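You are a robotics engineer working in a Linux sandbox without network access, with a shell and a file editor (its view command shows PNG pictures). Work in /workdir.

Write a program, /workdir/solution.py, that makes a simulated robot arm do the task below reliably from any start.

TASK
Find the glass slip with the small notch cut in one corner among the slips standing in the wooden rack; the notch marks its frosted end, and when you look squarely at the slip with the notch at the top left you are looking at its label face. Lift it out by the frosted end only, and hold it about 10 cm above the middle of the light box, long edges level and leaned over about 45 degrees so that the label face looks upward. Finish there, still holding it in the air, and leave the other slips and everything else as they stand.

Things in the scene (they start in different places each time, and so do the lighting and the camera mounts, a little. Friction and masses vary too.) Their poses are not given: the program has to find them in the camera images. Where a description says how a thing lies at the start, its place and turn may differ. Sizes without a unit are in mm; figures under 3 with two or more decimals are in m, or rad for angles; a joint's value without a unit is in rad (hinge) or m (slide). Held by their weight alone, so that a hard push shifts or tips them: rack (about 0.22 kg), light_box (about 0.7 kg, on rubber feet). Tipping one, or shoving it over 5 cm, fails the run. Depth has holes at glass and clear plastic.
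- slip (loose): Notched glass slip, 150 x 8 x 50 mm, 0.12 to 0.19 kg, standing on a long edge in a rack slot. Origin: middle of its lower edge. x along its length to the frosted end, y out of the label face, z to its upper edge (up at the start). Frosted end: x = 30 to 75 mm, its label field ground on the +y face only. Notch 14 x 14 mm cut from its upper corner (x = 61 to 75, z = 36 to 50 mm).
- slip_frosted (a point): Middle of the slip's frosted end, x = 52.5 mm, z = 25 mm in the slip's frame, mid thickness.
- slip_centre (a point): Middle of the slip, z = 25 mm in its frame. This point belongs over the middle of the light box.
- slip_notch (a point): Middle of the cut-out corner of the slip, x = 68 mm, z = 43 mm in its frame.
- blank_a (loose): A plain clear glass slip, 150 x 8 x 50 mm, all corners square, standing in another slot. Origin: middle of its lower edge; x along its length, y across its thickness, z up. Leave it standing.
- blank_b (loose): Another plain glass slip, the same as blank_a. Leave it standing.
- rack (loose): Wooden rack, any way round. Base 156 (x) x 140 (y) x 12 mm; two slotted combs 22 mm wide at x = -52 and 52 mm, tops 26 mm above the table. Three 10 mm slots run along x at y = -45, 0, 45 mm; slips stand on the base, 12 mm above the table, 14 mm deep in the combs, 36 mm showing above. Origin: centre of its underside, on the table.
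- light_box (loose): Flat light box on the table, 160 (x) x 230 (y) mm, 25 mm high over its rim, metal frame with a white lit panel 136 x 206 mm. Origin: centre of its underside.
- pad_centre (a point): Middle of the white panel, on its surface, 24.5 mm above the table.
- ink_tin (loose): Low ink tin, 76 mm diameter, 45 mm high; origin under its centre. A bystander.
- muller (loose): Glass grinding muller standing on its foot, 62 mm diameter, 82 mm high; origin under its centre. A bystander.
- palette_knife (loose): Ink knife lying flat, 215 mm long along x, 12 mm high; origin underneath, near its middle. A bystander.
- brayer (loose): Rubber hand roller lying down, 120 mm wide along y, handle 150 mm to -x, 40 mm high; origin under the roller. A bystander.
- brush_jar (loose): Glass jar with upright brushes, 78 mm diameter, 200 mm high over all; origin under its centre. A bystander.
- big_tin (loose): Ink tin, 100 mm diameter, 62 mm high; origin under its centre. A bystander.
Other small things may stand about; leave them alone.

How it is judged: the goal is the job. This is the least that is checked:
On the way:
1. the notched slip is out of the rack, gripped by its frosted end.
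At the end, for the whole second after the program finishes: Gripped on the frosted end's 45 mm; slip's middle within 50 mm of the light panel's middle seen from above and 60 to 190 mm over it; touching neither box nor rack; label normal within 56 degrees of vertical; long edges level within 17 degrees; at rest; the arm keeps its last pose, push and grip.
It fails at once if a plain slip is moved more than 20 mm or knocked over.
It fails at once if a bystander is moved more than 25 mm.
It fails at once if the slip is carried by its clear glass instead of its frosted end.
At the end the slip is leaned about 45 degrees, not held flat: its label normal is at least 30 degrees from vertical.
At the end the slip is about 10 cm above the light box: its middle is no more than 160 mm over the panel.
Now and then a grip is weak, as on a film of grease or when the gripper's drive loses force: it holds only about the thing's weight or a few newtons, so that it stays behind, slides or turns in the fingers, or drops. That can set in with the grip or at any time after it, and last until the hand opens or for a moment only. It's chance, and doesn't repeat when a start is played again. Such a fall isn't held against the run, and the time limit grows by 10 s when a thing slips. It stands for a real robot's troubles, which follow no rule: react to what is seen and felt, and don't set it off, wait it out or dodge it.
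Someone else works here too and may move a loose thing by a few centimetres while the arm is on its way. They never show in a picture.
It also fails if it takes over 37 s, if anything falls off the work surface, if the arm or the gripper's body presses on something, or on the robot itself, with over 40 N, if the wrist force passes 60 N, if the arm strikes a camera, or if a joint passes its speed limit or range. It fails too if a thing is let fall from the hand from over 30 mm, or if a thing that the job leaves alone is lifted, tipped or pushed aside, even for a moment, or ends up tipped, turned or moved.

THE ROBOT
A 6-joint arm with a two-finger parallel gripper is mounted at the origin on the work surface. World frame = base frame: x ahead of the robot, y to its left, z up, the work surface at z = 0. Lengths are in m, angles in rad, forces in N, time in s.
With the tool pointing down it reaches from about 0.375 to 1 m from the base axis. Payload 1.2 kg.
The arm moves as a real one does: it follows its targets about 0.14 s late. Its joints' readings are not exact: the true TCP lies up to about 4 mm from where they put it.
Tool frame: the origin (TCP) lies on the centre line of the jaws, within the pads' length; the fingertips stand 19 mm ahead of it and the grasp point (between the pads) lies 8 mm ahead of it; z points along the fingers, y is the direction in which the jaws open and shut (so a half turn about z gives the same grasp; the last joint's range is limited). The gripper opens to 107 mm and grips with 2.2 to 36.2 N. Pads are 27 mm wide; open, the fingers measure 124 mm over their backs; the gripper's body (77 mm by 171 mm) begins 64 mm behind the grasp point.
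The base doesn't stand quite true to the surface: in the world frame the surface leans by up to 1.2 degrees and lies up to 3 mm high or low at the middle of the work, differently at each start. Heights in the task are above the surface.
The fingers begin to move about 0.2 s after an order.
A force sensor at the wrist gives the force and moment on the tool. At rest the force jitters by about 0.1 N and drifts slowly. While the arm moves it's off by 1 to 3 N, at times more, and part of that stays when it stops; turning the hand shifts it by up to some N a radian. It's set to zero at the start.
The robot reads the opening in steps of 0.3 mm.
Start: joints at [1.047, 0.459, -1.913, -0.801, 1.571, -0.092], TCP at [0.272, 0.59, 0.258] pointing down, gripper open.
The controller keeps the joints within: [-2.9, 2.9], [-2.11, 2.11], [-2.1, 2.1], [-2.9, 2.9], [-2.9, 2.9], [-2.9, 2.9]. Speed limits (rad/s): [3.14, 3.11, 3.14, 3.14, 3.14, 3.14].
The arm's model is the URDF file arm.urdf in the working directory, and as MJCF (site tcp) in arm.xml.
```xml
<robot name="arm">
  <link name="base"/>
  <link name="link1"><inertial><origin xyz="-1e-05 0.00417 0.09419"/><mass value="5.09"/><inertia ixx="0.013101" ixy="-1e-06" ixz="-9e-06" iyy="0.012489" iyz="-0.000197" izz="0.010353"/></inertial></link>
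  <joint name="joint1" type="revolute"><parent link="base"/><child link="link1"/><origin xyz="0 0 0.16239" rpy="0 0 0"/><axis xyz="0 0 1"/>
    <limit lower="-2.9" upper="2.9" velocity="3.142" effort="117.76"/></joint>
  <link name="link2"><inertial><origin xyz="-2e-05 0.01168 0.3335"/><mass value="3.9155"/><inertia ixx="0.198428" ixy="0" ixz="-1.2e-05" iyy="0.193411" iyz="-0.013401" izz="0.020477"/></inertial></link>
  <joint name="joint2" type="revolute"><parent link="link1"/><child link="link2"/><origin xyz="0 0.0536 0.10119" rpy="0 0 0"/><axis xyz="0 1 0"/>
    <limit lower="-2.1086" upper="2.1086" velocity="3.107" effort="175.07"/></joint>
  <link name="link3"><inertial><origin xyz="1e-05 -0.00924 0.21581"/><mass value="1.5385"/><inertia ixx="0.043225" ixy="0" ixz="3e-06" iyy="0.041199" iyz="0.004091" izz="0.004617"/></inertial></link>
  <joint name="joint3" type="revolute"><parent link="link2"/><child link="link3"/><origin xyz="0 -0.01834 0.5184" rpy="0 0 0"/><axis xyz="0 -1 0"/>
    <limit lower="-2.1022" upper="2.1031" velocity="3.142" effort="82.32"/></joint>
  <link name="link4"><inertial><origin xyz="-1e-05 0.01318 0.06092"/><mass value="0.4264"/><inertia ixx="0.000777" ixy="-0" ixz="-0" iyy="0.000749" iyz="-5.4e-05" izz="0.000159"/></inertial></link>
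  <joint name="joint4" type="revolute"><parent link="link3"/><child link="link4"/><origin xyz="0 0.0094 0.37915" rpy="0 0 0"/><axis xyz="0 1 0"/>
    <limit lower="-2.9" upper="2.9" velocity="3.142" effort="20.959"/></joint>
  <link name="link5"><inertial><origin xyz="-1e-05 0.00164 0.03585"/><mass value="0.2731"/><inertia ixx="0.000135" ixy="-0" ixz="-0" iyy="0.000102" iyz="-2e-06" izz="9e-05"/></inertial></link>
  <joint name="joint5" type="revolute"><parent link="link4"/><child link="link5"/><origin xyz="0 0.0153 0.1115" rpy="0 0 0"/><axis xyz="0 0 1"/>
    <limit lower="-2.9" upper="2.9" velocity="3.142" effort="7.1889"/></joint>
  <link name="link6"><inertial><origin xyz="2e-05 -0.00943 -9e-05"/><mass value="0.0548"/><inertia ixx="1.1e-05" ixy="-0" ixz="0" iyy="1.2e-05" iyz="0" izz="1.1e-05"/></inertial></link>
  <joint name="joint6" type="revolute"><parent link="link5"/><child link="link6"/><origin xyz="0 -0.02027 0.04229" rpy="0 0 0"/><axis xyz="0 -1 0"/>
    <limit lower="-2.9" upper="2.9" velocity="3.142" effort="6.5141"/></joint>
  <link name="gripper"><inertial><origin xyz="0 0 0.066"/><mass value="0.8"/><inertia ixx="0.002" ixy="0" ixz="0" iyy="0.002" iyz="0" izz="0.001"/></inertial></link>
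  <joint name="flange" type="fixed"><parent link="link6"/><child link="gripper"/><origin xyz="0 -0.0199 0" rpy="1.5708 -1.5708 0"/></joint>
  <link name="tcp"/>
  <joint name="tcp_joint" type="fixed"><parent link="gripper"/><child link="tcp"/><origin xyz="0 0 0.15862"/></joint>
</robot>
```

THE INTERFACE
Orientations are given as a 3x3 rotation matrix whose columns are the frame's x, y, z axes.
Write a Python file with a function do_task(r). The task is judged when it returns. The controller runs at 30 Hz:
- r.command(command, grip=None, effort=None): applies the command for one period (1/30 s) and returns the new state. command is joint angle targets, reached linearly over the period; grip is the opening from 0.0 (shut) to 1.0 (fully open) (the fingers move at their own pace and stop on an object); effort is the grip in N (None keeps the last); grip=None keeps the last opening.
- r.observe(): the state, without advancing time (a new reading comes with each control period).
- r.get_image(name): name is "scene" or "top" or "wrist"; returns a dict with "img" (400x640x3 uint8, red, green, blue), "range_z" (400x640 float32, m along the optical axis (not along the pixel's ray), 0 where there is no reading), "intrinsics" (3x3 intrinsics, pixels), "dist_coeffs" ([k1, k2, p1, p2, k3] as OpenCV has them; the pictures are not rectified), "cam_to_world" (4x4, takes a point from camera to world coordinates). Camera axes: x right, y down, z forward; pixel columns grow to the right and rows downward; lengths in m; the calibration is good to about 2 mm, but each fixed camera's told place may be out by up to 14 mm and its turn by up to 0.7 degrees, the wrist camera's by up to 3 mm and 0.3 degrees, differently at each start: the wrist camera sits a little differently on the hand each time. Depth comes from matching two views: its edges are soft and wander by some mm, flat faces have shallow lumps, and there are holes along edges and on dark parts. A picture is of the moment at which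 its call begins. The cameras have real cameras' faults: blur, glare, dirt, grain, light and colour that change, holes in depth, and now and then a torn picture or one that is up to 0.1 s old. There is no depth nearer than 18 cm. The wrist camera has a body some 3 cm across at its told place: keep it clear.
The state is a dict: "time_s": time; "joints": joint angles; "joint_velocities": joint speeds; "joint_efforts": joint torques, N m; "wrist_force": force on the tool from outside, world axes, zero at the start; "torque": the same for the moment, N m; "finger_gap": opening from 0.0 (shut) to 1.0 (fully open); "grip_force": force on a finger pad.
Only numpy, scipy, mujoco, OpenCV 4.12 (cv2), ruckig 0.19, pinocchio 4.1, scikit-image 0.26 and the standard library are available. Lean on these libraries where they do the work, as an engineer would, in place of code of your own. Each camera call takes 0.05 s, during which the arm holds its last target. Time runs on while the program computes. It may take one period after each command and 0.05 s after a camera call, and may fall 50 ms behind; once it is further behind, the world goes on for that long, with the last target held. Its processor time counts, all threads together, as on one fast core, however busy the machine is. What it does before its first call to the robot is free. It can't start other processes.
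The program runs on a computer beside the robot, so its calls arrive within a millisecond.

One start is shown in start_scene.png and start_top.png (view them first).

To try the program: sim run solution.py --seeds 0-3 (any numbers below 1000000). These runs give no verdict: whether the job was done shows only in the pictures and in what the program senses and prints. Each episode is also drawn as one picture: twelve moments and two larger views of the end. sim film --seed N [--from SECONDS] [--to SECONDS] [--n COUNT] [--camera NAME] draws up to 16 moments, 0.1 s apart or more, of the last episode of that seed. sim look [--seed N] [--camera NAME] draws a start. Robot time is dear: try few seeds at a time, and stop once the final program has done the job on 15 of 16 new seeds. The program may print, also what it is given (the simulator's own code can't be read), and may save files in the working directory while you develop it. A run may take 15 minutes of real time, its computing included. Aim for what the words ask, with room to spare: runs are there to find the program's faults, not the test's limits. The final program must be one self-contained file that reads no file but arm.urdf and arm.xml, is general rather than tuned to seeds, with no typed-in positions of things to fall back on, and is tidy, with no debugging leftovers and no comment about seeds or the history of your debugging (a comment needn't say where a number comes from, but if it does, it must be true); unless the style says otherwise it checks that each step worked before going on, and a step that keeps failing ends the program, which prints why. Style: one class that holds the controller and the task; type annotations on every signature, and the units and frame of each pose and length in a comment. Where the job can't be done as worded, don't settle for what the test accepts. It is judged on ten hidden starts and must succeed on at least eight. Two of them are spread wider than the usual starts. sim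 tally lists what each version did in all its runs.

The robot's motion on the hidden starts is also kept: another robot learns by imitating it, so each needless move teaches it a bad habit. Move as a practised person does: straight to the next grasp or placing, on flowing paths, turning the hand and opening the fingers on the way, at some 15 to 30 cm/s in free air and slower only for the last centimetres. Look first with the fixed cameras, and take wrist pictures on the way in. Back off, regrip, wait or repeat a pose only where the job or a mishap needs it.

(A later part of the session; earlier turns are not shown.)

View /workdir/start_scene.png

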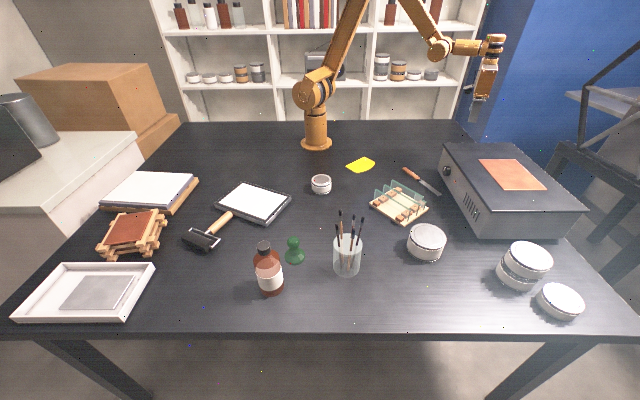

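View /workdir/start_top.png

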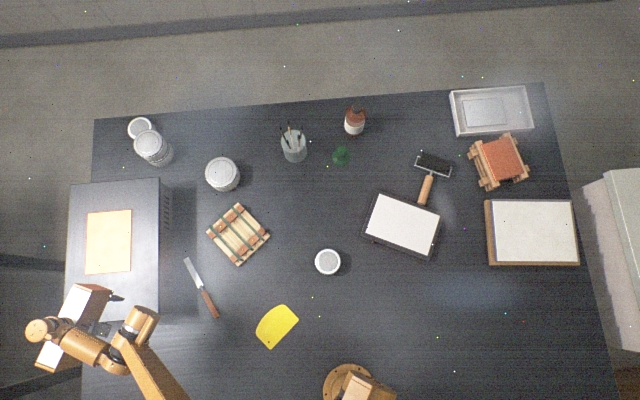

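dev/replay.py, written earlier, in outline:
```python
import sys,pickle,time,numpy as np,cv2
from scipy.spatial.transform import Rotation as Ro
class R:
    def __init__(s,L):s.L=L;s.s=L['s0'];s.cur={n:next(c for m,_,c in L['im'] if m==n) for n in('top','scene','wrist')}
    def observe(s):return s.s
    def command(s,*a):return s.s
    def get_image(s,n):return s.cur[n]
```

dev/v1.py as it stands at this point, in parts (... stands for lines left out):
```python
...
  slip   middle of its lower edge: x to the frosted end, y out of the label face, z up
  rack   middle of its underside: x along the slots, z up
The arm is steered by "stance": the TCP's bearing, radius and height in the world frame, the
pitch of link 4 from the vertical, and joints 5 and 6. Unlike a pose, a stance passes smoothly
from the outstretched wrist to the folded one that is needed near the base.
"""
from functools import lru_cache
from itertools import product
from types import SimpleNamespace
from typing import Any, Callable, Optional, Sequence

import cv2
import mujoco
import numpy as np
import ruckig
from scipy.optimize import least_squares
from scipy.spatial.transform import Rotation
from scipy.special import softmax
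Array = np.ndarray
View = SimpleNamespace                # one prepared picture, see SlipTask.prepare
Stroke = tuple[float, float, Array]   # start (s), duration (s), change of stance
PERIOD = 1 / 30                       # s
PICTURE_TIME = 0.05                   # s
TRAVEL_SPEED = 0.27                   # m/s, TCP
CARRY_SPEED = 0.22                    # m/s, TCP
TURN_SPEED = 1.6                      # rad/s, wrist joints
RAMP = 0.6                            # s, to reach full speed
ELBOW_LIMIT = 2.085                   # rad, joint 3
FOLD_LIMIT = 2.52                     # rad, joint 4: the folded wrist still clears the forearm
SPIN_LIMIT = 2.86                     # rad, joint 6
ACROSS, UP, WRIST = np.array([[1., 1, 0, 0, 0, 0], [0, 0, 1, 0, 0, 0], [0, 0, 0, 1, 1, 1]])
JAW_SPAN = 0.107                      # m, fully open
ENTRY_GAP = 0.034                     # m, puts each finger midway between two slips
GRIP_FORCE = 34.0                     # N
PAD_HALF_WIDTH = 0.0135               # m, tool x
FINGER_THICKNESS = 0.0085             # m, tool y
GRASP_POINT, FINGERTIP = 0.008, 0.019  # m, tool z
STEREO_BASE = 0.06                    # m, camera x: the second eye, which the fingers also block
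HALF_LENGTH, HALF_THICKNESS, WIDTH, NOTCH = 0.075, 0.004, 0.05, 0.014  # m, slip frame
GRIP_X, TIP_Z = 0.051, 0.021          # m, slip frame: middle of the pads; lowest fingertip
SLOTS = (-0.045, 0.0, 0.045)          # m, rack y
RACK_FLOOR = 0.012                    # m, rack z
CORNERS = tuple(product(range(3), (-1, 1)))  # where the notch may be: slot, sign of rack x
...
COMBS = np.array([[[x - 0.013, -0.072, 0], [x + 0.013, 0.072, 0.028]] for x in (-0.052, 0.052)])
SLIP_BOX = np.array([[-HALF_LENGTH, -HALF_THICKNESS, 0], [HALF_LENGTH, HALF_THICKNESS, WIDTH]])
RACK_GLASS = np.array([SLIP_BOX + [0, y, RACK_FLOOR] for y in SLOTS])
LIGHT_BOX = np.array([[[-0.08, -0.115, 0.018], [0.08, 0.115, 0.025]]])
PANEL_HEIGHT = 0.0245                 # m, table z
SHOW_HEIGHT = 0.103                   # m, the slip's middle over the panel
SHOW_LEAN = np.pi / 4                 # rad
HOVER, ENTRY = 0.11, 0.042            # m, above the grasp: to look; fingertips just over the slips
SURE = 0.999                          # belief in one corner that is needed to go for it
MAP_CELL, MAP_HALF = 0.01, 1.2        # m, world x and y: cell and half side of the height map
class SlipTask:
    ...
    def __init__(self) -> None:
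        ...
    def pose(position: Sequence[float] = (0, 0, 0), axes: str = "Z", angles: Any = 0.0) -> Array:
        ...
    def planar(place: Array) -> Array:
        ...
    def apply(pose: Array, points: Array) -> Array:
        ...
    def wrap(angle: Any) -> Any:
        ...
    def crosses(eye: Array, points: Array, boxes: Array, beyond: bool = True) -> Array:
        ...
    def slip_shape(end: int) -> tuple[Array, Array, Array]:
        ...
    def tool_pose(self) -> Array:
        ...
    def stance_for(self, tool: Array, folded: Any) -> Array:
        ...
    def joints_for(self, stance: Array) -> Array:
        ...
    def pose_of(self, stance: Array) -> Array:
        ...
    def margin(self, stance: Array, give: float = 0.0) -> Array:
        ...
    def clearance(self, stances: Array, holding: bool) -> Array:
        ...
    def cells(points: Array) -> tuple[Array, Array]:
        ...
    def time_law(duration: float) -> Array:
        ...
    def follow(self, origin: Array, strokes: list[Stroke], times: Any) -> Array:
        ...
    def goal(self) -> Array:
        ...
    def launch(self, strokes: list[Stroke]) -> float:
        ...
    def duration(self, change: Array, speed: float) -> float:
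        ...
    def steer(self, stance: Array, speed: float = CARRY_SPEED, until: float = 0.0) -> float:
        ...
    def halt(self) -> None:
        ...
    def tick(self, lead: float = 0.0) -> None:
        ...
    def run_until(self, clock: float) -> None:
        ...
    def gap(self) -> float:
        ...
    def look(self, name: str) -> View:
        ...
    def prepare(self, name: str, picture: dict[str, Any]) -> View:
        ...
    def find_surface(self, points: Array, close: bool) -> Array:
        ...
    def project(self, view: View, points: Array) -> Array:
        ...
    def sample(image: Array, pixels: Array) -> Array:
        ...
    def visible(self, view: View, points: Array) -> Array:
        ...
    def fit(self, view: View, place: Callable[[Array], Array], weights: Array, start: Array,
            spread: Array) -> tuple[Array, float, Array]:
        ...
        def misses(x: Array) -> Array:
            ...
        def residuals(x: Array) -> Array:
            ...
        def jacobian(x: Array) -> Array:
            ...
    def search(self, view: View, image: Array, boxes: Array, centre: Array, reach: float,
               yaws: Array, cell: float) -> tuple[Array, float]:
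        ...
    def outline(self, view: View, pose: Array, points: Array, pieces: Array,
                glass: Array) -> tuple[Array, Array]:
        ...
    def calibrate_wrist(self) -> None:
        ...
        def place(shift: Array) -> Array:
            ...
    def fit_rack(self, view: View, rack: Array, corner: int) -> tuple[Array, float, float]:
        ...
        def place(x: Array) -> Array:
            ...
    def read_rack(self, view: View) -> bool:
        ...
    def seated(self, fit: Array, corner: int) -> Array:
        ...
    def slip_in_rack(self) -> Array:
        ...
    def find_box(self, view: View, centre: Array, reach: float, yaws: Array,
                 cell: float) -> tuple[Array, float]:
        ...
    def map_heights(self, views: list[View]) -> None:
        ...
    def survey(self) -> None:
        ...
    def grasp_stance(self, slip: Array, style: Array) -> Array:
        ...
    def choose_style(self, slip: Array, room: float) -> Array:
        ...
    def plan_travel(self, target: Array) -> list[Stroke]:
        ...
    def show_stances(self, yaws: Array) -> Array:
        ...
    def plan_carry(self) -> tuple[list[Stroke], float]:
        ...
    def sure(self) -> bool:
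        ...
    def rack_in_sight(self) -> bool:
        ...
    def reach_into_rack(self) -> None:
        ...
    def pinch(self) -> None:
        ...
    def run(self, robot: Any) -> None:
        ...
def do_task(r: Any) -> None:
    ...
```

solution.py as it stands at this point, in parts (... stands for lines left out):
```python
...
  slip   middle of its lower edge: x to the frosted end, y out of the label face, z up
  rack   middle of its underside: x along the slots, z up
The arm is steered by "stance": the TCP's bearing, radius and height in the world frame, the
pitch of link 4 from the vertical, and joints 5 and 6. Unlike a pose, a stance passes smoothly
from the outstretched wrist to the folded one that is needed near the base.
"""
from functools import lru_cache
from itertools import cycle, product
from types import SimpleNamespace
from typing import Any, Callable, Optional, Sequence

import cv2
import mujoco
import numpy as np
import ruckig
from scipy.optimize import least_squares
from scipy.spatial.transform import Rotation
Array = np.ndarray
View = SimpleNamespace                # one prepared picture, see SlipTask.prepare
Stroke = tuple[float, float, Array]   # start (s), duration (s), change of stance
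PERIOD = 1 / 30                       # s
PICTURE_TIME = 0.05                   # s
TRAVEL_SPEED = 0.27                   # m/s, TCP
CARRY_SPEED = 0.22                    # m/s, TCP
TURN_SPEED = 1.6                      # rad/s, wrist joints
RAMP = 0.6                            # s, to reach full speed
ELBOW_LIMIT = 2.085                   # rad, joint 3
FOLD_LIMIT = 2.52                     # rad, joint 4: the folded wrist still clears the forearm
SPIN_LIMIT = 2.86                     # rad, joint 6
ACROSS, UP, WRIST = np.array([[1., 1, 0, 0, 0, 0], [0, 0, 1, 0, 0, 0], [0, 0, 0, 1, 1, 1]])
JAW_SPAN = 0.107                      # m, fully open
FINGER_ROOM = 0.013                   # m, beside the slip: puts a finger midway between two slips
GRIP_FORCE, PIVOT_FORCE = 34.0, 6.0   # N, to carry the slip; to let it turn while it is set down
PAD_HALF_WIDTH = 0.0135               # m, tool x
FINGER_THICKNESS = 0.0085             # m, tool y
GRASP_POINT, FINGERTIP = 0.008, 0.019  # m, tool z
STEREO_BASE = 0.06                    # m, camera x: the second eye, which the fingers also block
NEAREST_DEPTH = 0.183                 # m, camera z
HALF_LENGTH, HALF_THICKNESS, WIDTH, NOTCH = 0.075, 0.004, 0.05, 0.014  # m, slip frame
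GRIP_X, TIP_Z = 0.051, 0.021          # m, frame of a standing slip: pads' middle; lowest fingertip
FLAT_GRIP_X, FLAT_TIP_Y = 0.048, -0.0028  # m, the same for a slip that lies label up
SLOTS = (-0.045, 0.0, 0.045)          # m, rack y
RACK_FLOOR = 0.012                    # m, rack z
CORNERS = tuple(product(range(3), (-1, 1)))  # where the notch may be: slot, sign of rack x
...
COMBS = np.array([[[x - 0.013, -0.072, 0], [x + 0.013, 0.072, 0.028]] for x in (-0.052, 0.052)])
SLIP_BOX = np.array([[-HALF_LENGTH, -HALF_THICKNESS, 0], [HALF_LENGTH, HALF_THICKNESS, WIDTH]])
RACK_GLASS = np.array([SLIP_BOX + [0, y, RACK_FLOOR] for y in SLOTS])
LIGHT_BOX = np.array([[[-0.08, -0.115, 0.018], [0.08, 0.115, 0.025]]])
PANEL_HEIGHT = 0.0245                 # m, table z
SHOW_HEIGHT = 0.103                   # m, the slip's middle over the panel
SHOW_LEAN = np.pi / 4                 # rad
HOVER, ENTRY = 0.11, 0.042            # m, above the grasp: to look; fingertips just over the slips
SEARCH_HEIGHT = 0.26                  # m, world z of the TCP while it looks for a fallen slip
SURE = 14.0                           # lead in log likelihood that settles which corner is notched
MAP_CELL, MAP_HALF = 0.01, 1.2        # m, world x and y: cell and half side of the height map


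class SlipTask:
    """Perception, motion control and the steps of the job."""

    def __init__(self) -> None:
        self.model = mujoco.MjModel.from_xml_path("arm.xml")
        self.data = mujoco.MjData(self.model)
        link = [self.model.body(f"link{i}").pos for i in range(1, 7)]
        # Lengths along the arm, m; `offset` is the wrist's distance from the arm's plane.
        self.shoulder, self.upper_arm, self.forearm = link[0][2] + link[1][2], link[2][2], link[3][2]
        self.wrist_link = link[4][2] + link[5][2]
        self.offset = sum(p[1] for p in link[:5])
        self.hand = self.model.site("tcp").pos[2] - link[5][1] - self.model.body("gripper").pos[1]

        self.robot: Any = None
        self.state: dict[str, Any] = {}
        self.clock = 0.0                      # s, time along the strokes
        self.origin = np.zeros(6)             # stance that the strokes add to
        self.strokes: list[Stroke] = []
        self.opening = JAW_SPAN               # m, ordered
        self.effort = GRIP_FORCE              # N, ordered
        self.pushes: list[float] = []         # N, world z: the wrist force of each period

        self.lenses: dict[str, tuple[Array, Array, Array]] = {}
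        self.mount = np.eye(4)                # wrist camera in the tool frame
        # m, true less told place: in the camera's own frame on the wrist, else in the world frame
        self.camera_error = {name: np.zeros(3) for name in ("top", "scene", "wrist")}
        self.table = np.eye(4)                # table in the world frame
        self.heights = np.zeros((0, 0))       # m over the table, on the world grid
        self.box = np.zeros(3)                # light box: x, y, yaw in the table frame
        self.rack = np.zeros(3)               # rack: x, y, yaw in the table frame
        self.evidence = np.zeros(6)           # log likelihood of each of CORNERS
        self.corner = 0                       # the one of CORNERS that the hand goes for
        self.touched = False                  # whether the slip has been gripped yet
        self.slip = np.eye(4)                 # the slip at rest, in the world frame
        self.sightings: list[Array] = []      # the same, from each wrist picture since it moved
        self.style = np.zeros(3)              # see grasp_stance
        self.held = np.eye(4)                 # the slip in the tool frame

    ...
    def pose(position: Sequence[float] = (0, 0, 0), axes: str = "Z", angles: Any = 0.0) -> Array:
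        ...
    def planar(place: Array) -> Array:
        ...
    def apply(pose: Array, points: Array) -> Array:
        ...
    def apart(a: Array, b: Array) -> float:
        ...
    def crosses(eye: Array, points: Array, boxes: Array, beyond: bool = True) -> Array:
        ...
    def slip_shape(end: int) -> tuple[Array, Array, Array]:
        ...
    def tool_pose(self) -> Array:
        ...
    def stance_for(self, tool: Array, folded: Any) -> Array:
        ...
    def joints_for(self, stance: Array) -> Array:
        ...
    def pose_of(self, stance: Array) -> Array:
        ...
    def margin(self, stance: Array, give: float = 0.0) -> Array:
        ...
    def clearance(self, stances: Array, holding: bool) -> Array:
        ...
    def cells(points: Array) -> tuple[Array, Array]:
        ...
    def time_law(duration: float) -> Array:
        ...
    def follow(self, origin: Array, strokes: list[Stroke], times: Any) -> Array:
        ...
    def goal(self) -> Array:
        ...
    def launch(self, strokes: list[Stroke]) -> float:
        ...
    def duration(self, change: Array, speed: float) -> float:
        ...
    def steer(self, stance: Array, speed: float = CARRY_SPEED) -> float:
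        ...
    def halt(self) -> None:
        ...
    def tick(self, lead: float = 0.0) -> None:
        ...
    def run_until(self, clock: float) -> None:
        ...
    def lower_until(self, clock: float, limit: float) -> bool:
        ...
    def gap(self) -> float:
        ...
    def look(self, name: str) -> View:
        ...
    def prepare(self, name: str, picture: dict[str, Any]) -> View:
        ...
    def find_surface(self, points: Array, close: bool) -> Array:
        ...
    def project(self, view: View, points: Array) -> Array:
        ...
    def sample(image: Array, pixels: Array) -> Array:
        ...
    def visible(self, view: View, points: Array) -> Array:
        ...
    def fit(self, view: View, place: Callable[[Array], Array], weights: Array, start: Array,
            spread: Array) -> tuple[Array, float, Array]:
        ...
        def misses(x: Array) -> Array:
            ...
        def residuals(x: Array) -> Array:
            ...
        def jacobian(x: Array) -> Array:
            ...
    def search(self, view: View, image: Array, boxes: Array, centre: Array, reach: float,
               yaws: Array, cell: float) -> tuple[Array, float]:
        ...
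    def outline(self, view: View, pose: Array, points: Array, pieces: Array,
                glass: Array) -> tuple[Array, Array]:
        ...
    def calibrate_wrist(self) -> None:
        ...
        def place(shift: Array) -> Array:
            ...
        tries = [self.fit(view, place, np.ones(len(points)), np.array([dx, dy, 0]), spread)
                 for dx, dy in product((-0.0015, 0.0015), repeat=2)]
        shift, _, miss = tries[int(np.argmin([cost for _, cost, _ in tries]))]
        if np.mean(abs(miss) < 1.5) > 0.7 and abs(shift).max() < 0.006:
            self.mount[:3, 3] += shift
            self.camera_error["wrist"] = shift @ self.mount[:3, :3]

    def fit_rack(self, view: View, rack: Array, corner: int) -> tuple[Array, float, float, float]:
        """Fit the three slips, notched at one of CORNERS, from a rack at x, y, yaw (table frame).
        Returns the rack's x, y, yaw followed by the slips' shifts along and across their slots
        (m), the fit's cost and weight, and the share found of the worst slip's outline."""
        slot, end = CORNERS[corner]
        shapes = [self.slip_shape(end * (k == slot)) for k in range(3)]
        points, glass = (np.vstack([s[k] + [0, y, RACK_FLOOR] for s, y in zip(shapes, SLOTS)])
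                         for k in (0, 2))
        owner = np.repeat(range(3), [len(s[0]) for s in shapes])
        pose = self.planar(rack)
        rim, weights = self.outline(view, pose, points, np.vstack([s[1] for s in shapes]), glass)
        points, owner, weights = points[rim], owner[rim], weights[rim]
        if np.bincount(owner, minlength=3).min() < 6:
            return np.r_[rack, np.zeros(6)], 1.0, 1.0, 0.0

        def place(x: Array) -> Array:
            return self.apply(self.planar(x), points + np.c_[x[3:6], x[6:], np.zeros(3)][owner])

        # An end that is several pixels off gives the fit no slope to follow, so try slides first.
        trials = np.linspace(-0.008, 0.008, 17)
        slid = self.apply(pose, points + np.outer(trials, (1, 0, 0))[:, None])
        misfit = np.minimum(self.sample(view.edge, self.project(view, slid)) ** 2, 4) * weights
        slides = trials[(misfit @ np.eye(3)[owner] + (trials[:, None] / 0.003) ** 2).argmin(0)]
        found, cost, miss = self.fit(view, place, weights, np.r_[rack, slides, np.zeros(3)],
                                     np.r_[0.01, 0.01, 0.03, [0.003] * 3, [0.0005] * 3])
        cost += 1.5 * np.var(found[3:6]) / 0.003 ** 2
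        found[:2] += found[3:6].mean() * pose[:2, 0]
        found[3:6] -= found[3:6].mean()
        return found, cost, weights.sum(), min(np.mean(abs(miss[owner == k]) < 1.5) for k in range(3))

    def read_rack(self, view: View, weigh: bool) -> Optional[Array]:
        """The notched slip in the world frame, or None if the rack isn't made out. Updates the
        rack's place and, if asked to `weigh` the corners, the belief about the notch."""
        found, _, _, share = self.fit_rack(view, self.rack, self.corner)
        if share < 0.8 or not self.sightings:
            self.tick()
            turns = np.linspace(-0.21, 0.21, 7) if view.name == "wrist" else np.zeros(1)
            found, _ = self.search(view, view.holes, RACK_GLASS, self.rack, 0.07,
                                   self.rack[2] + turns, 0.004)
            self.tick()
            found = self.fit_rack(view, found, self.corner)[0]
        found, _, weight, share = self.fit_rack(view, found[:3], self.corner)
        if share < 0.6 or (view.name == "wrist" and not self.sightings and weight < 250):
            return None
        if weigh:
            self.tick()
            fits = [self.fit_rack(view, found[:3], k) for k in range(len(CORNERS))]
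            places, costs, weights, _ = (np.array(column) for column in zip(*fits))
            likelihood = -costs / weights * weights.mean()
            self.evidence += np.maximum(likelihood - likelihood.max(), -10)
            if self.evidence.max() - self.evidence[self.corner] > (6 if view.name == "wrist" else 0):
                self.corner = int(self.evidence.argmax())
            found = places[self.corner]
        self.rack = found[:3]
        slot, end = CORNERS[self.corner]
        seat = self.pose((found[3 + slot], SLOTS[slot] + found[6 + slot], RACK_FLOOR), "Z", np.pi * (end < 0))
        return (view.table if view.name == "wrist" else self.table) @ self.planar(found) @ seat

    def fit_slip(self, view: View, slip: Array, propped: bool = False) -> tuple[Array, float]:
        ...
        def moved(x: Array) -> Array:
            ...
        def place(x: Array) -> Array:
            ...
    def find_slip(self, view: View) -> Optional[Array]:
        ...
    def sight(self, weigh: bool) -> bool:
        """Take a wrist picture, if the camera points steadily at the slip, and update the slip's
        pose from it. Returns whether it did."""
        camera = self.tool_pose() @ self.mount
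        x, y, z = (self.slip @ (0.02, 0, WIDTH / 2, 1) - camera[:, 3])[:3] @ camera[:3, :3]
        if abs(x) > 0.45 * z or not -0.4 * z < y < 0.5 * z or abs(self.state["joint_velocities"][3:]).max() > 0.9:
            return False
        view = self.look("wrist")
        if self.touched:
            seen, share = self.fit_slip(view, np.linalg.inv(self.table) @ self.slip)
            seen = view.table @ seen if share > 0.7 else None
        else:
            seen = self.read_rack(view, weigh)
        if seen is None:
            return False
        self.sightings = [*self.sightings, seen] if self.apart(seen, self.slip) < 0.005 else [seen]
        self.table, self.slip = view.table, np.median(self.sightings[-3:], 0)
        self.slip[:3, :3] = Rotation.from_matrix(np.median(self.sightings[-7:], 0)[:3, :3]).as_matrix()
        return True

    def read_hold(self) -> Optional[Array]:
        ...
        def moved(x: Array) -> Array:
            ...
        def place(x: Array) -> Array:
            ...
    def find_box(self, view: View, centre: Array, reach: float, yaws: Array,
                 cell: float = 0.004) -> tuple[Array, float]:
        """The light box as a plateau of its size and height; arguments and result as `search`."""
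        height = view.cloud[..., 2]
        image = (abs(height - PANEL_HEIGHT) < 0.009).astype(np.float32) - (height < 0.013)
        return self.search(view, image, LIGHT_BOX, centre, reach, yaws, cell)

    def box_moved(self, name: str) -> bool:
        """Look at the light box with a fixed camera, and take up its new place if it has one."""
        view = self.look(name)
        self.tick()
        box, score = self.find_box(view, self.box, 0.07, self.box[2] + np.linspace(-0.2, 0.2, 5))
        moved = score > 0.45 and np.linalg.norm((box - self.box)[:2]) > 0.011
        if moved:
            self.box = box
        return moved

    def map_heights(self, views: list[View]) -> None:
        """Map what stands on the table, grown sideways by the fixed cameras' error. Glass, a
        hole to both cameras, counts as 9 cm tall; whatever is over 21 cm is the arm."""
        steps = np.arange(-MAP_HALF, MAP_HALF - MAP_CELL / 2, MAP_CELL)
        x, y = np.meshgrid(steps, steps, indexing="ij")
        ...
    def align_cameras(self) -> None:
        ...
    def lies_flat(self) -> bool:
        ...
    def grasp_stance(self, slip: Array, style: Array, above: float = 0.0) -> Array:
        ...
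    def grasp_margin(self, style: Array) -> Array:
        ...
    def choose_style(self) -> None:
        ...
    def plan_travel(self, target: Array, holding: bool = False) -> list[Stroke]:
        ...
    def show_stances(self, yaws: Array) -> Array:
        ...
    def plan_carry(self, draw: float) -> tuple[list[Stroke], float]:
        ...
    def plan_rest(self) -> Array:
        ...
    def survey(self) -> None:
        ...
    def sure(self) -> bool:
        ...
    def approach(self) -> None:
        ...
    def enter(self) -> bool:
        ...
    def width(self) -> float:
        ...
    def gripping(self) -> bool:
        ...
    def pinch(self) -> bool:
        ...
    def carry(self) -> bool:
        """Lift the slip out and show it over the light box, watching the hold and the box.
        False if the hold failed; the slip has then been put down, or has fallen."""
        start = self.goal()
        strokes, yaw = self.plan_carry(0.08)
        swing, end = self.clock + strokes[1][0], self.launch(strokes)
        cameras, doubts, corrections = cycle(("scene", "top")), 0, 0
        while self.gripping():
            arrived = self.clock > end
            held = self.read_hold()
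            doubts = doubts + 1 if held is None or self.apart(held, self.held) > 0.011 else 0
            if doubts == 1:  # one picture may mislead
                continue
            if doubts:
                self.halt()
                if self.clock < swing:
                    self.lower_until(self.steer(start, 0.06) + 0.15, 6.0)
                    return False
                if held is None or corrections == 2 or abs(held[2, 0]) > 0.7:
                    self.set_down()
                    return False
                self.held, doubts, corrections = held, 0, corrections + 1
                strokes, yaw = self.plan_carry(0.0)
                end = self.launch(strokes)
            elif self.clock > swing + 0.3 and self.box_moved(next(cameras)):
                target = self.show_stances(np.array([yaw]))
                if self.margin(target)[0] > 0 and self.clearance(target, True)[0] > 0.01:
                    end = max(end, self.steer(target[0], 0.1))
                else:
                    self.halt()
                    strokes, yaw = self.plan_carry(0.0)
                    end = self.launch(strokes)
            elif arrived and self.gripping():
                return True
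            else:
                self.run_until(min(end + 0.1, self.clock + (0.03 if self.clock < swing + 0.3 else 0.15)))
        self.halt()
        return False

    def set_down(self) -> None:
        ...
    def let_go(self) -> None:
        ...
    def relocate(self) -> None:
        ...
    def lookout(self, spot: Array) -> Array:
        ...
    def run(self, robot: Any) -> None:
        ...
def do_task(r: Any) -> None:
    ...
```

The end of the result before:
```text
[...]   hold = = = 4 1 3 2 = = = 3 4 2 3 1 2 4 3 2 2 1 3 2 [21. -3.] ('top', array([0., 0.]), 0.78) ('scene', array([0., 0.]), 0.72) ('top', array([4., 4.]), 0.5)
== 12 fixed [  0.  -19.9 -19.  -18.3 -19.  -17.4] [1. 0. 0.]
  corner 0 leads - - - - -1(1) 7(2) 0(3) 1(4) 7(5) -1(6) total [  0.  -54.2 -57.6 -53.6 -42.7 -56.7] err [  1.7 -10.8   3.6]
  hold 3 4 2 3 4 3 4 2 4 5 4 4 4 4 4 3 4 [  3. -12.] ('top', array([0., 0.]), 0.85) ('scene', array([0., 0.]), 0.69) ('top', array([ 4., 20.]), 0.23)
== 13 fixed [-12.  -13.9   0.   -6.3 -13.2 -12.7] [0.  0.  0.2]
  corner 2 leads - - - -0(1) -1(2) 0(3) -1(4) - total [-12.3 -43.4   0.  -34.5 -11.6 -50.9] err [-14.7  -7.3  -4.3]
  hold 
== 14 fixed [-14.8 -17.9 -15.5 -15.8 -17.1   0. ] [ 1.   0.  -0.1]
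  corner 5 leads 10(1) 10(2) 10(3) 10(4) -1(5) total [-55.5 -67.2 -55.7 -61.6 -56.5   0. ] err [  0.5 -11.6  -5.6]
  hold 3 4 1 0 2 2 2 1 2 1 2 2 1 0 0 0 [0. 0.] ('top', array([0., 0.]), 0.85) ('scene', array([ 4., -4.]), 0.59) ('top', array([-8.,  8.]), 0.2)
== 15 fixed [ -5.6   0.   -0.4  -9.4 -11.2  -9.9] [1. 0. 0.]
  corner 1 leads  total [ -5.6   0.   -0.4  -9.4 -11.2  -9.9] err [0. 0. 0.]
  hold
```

```bash
cd /workdir; cat > dev/ed.py <<'E'
s=open('/workdir/solution.py').read()
def rep(a,b):
    global s
    assert s.count(a)==1,(s.count(a),a)
    s=s.replace(a,b)
def save():open('/workdir/solution.py','w').write(s)
E
python - <<'E'
exec(open('dev/ed.py').read())
rep('''    def fit_rack(self, view: View, rack: Array, corner: int) -> tuple[Array, float, float, float]:
        """Fit the three slips, notched at one of CORNERS, from a rack at x, y, yaw (table frame).
        Returns the rack's x, y, yaw followed by the slips' shifts along and across their slots
        (m), the fit's cost and weight, and the share found of the worst slip's outline."""''','''    def fit_rack(self, view: View, rack: Array, corner: int,
                 slides: Array) -> tuple[Array, float, float, float]:
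        """Fit the three slips, notched at one of CORNERS, from a rack at x, y, yaw (table frame)
        and their likely `slides` along the slots (m). Returns the rack's x, y, yaw followed by
        the slips' shifts along and across the slots (m), the fit's cost and weight, and the
        share found of the worst slip's outline."""''')
rep("(trials[:, None] / 0.003) ** 2)","((trials[:, None] - slides) / 0.003) ** 2)")
s=s.replace("self.rack, self.corner)","self.rack, self.corner, self.slides)").replace("found, self.corner)","found, self.corner, self.slides)").replace("found[:3], self.corner)","found[:3], self.corner, self.slides)")
rep("found[:3], k) for","found[:3], k, np.zeros(3)) for")
rep('''                self.corner = int(self.evidence.argmax())
            found = places[self.corner]
        self.rack = found[:3]
''','''                self.corner = int(self.evidence.argmax())
                found = places[self.corner]
        self.rack, self.slides = found[:3], found[3:6]
''')
rep('''        self.evidence = np.zeros(6) ''','''        self.slides = np.zeros(3)             # m, rack x of each slip's middle
        self.evidence = np.zeros(6) ''')
rep("likelihood.max(), -10)","likelihood.max(), -12)");rep("SURE = 14.0","SURE = 10.0")
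rep("self.apart(seen, self.slip) < 0.005","self.apart(seen, self.slip) < 0.008")
rep("self.apart(held, self.held) > 0.011","self.apart(held, self.held) > 0.015")
rep('''    def box_moved(self, name: str) -> bool:
        """Look at the light box with a fixed camera, and take up its new place if it has one."""
        view = self.look(name)
        self.tick()
        box, score = self.find_box(view, self.box, 0.07, self.box[2] + np.linspace(-0.2, 0.2, 5))
        moved = score > 0.45 and np.linalg.norm((box - self.box)[:2]) > 0.011
        if moved:
            self.box = box
        return moved
''','''    def box_moved(self) -> bool:
        """Look at the light box with a fixed camera, and take up its new place if it has one."""
        for name in ("scene", "top"):
            view = self.look(name)
            self.tick()
            box, score = self.find_box(view, self.box, 0.07, self.box[2] + np.linspace(-0.24, 0.24, 7))
            if score > 0.48:
                moved = np.linalg.norm((box - self.box)[:2]) > 0.013
                self.box = box if moved else self.box
                return moved
        return False
''')
rep('''cameras, doubts, corrections = cycle(("scene", "top")), 0, 0''',"doubts = corrections = 0")
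rep("self.box_moved(next(cameras))","self.box_moved()");rep("import cycle, product","import product")
save()
E
cat > dev/a3.py <<'E'
from replay import *
for i in range(15):
    if i==13:continue
    L,t,r=start(i)
    for n,s,c in L['im'][3:]:
        r.s=t.state=s;r.cur[n]=c
        if s['finger_gap']>.15 and n=='wrist':t.sight(s['finger_gap']>.9)
        elif n=='scene':
            v=t.look('scene');k,sc=t.search(v,v.holes,S.RACK_GLASS,t.rack,.03,t.rack[2:],.003);f=t.fit_rack(v,k,t.corner,t.slides);f=t.fit_rack(v,f[0][:3],t.corner,t.slides)
            print(i,len(t.sightings),(t.rack-k)[:2]*1e3,'%.2f'%sc,(t.rack-f[0][:3])[:2]*1e3,'%.2f'%f[3]);break
E
cat > dev/mc.py <<'E'
from replay import *
import collections
rng=np.random.default_rng(0);C=collections.Counter();T=[];V=[]
for i in range(16):
    L,t,r=start(i);o=t.origin.copy();rack=t.rack.copy()
    for k in range(60):
        t.origin=o.copy();t.strokes=[];t.sightings=[]
        t.slip=t.table@t.planar(rack+[*rng.normal(0,.01,2),rng.uniform(0,6.28)])@t.pose((0,rng.choice(S.SLOTS),.012))
        try:
            t0=time.time();t.choose_style();h=t.grasp_stance(t.slip,t.style,S.HOVER);p=t.plan_travel(h);t1=time.time()
            ts=np.arange(0,8,1/30);u=t.follow(o,p,ts);q=t.joints_for(u);c1=t.clearance(u,False).min();m1=t.margin(u,.3).min()
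            t.origin=g=t.grasp_stance(t.slip,t.style);t.held=np.linalg.inv(t.pose_of(g))@t.slip
            t2=time.time();p2,yaw=t.plan_carry(.08);t3=time.time();u2=t.follow(g,p2,ts);q2=t.joints_for(u2)
            sp=[np.linalg.norm(np.diff(t.pose_of(x)[:,:3,3],axis=0),axis=1).max()*30 for x in(u,u2)]
            tilt=abs((t.pose_of(u2)@t.held)[:,2,0]).max()
            V.append([abs(np.diff(q,axis=0)).max()*30,abs(np.diff(q2,axis=0)).max()*30,*sp,c1,m1,t.grasp_margin(t.style),t1-t0,t3-t2,p2[0][2][2],tilt,p2[1][1]])
            C['fold',t.style[0]]+=1;C['turn',t.style[1]>0]+=1;C['tilt',round(abs(np.degrees(t.style[2])))]+=1
        except RuntimeError as e:C[str(e)]+=1;print(i,e,t.style,t.joints_for(t.grasp_stance(t.slip,t.style)))
print(sorted((str(k).replace('np.',''),v) for k,v in C.items()));np.set_printoptions(precision=3)
print('qd1 qd2 v1 v2 clr mpath mgrasp t1 t2 lift tilt swing');print(np.percentile(V,[0,5,50,95,100],axis=0))
E
export OMP_NUM_THREADS=1 OPENBLAS_NUM_THREADS=1; python dev/a3.py; python dev/mc.py
```

```text
0 5 [-12.  -9.] 0.51 [-11.   -6.5] 0.53
1 6 [  6. -18.] 0.47 [  6.9 -18.9] 0.68
2 7 [-18.  -6.] 0.46 [-15.8  -3.1] 0.70
3 5 [-15.   6.] 0.46 [-14.8   6.5] 0.55
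4 6 [ 0. -3.] 0.27 [ 3.3 -3.6] 0.69
5 6 [-9.  0.] 0.56 [-9.4 -0.8] 0.84
6 6 [0. 6.] 0.21 [0.5 7.4] 0.57
7 7 [0. 0.] 0.49 [ 1.  -0.4] 0.75
8 8 [0. 6.] 0.52 [-0.   7.1] 0.82
9 6 [-30.  -3.] 0.50 [-36.2  -3.2] 0.82
10 5 [ -6. -12.] -0.00 [ 2.7 -5.5] 0.45
11 6 [21. -3.] 0.60 [26.3 -1.3] 0.88
12 6 [  3. -12.] 0.50 [  1.1 -12.5] 0.74
14 5 [  0. -12.] 0.41 [ -0.1 -11.8] 0.72
14 there is no clear way to the light box [0. 0. 0.] [-0.4  0.9 -1.8 -1.1  1.6 -2.3]
14 there is no clear way to the light box [0. 0. 0.] [-0.4  0.9 -1.9 -1.2  1.6 -1.8]
[("('fold', float64(0.0))", 308), ("('fold', float64(1.0))", 650), ("('tilt', 0)", 750), ("('tilt', 10)", 39), ("('tilt', 15)", 33), ("('tilt', 20)", 28), ("('tilt', 25)", 26), ("('tilt', 5)", 82), ("('turn', False_)", 854), ("('turn', True_)", 104), ('there is no clear way to the light box', 2)]
qd1 qd2 v1 v2 clr mpath mgrasp t1 t2 lift tilt swing
[[ 0.379  0.262  0.17   0.155  0.003 -0.013  0.001  0.001  0.001  0.091  0.004  1.5  ]
 [ 0.415  0.362  0.251  0.209  0.018  0.011  0.074  0.001  0.001  0.093  0.013  1.846]
 [ 1.916  0.583  0.294  0.224  0.041  0.126  0.17   0.003  0.001  0.101  0.096  2.466]
 [ 2.195  1.601  0.319  0.239  0.061  0.172  0.35   0.005  0.013  0.175  0.432  3.658]
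 [ 2.255  1.628  0.336  0.26   0.081  0.172  0.419  0.006  0.029  0.238  0.83   4.169]]
```

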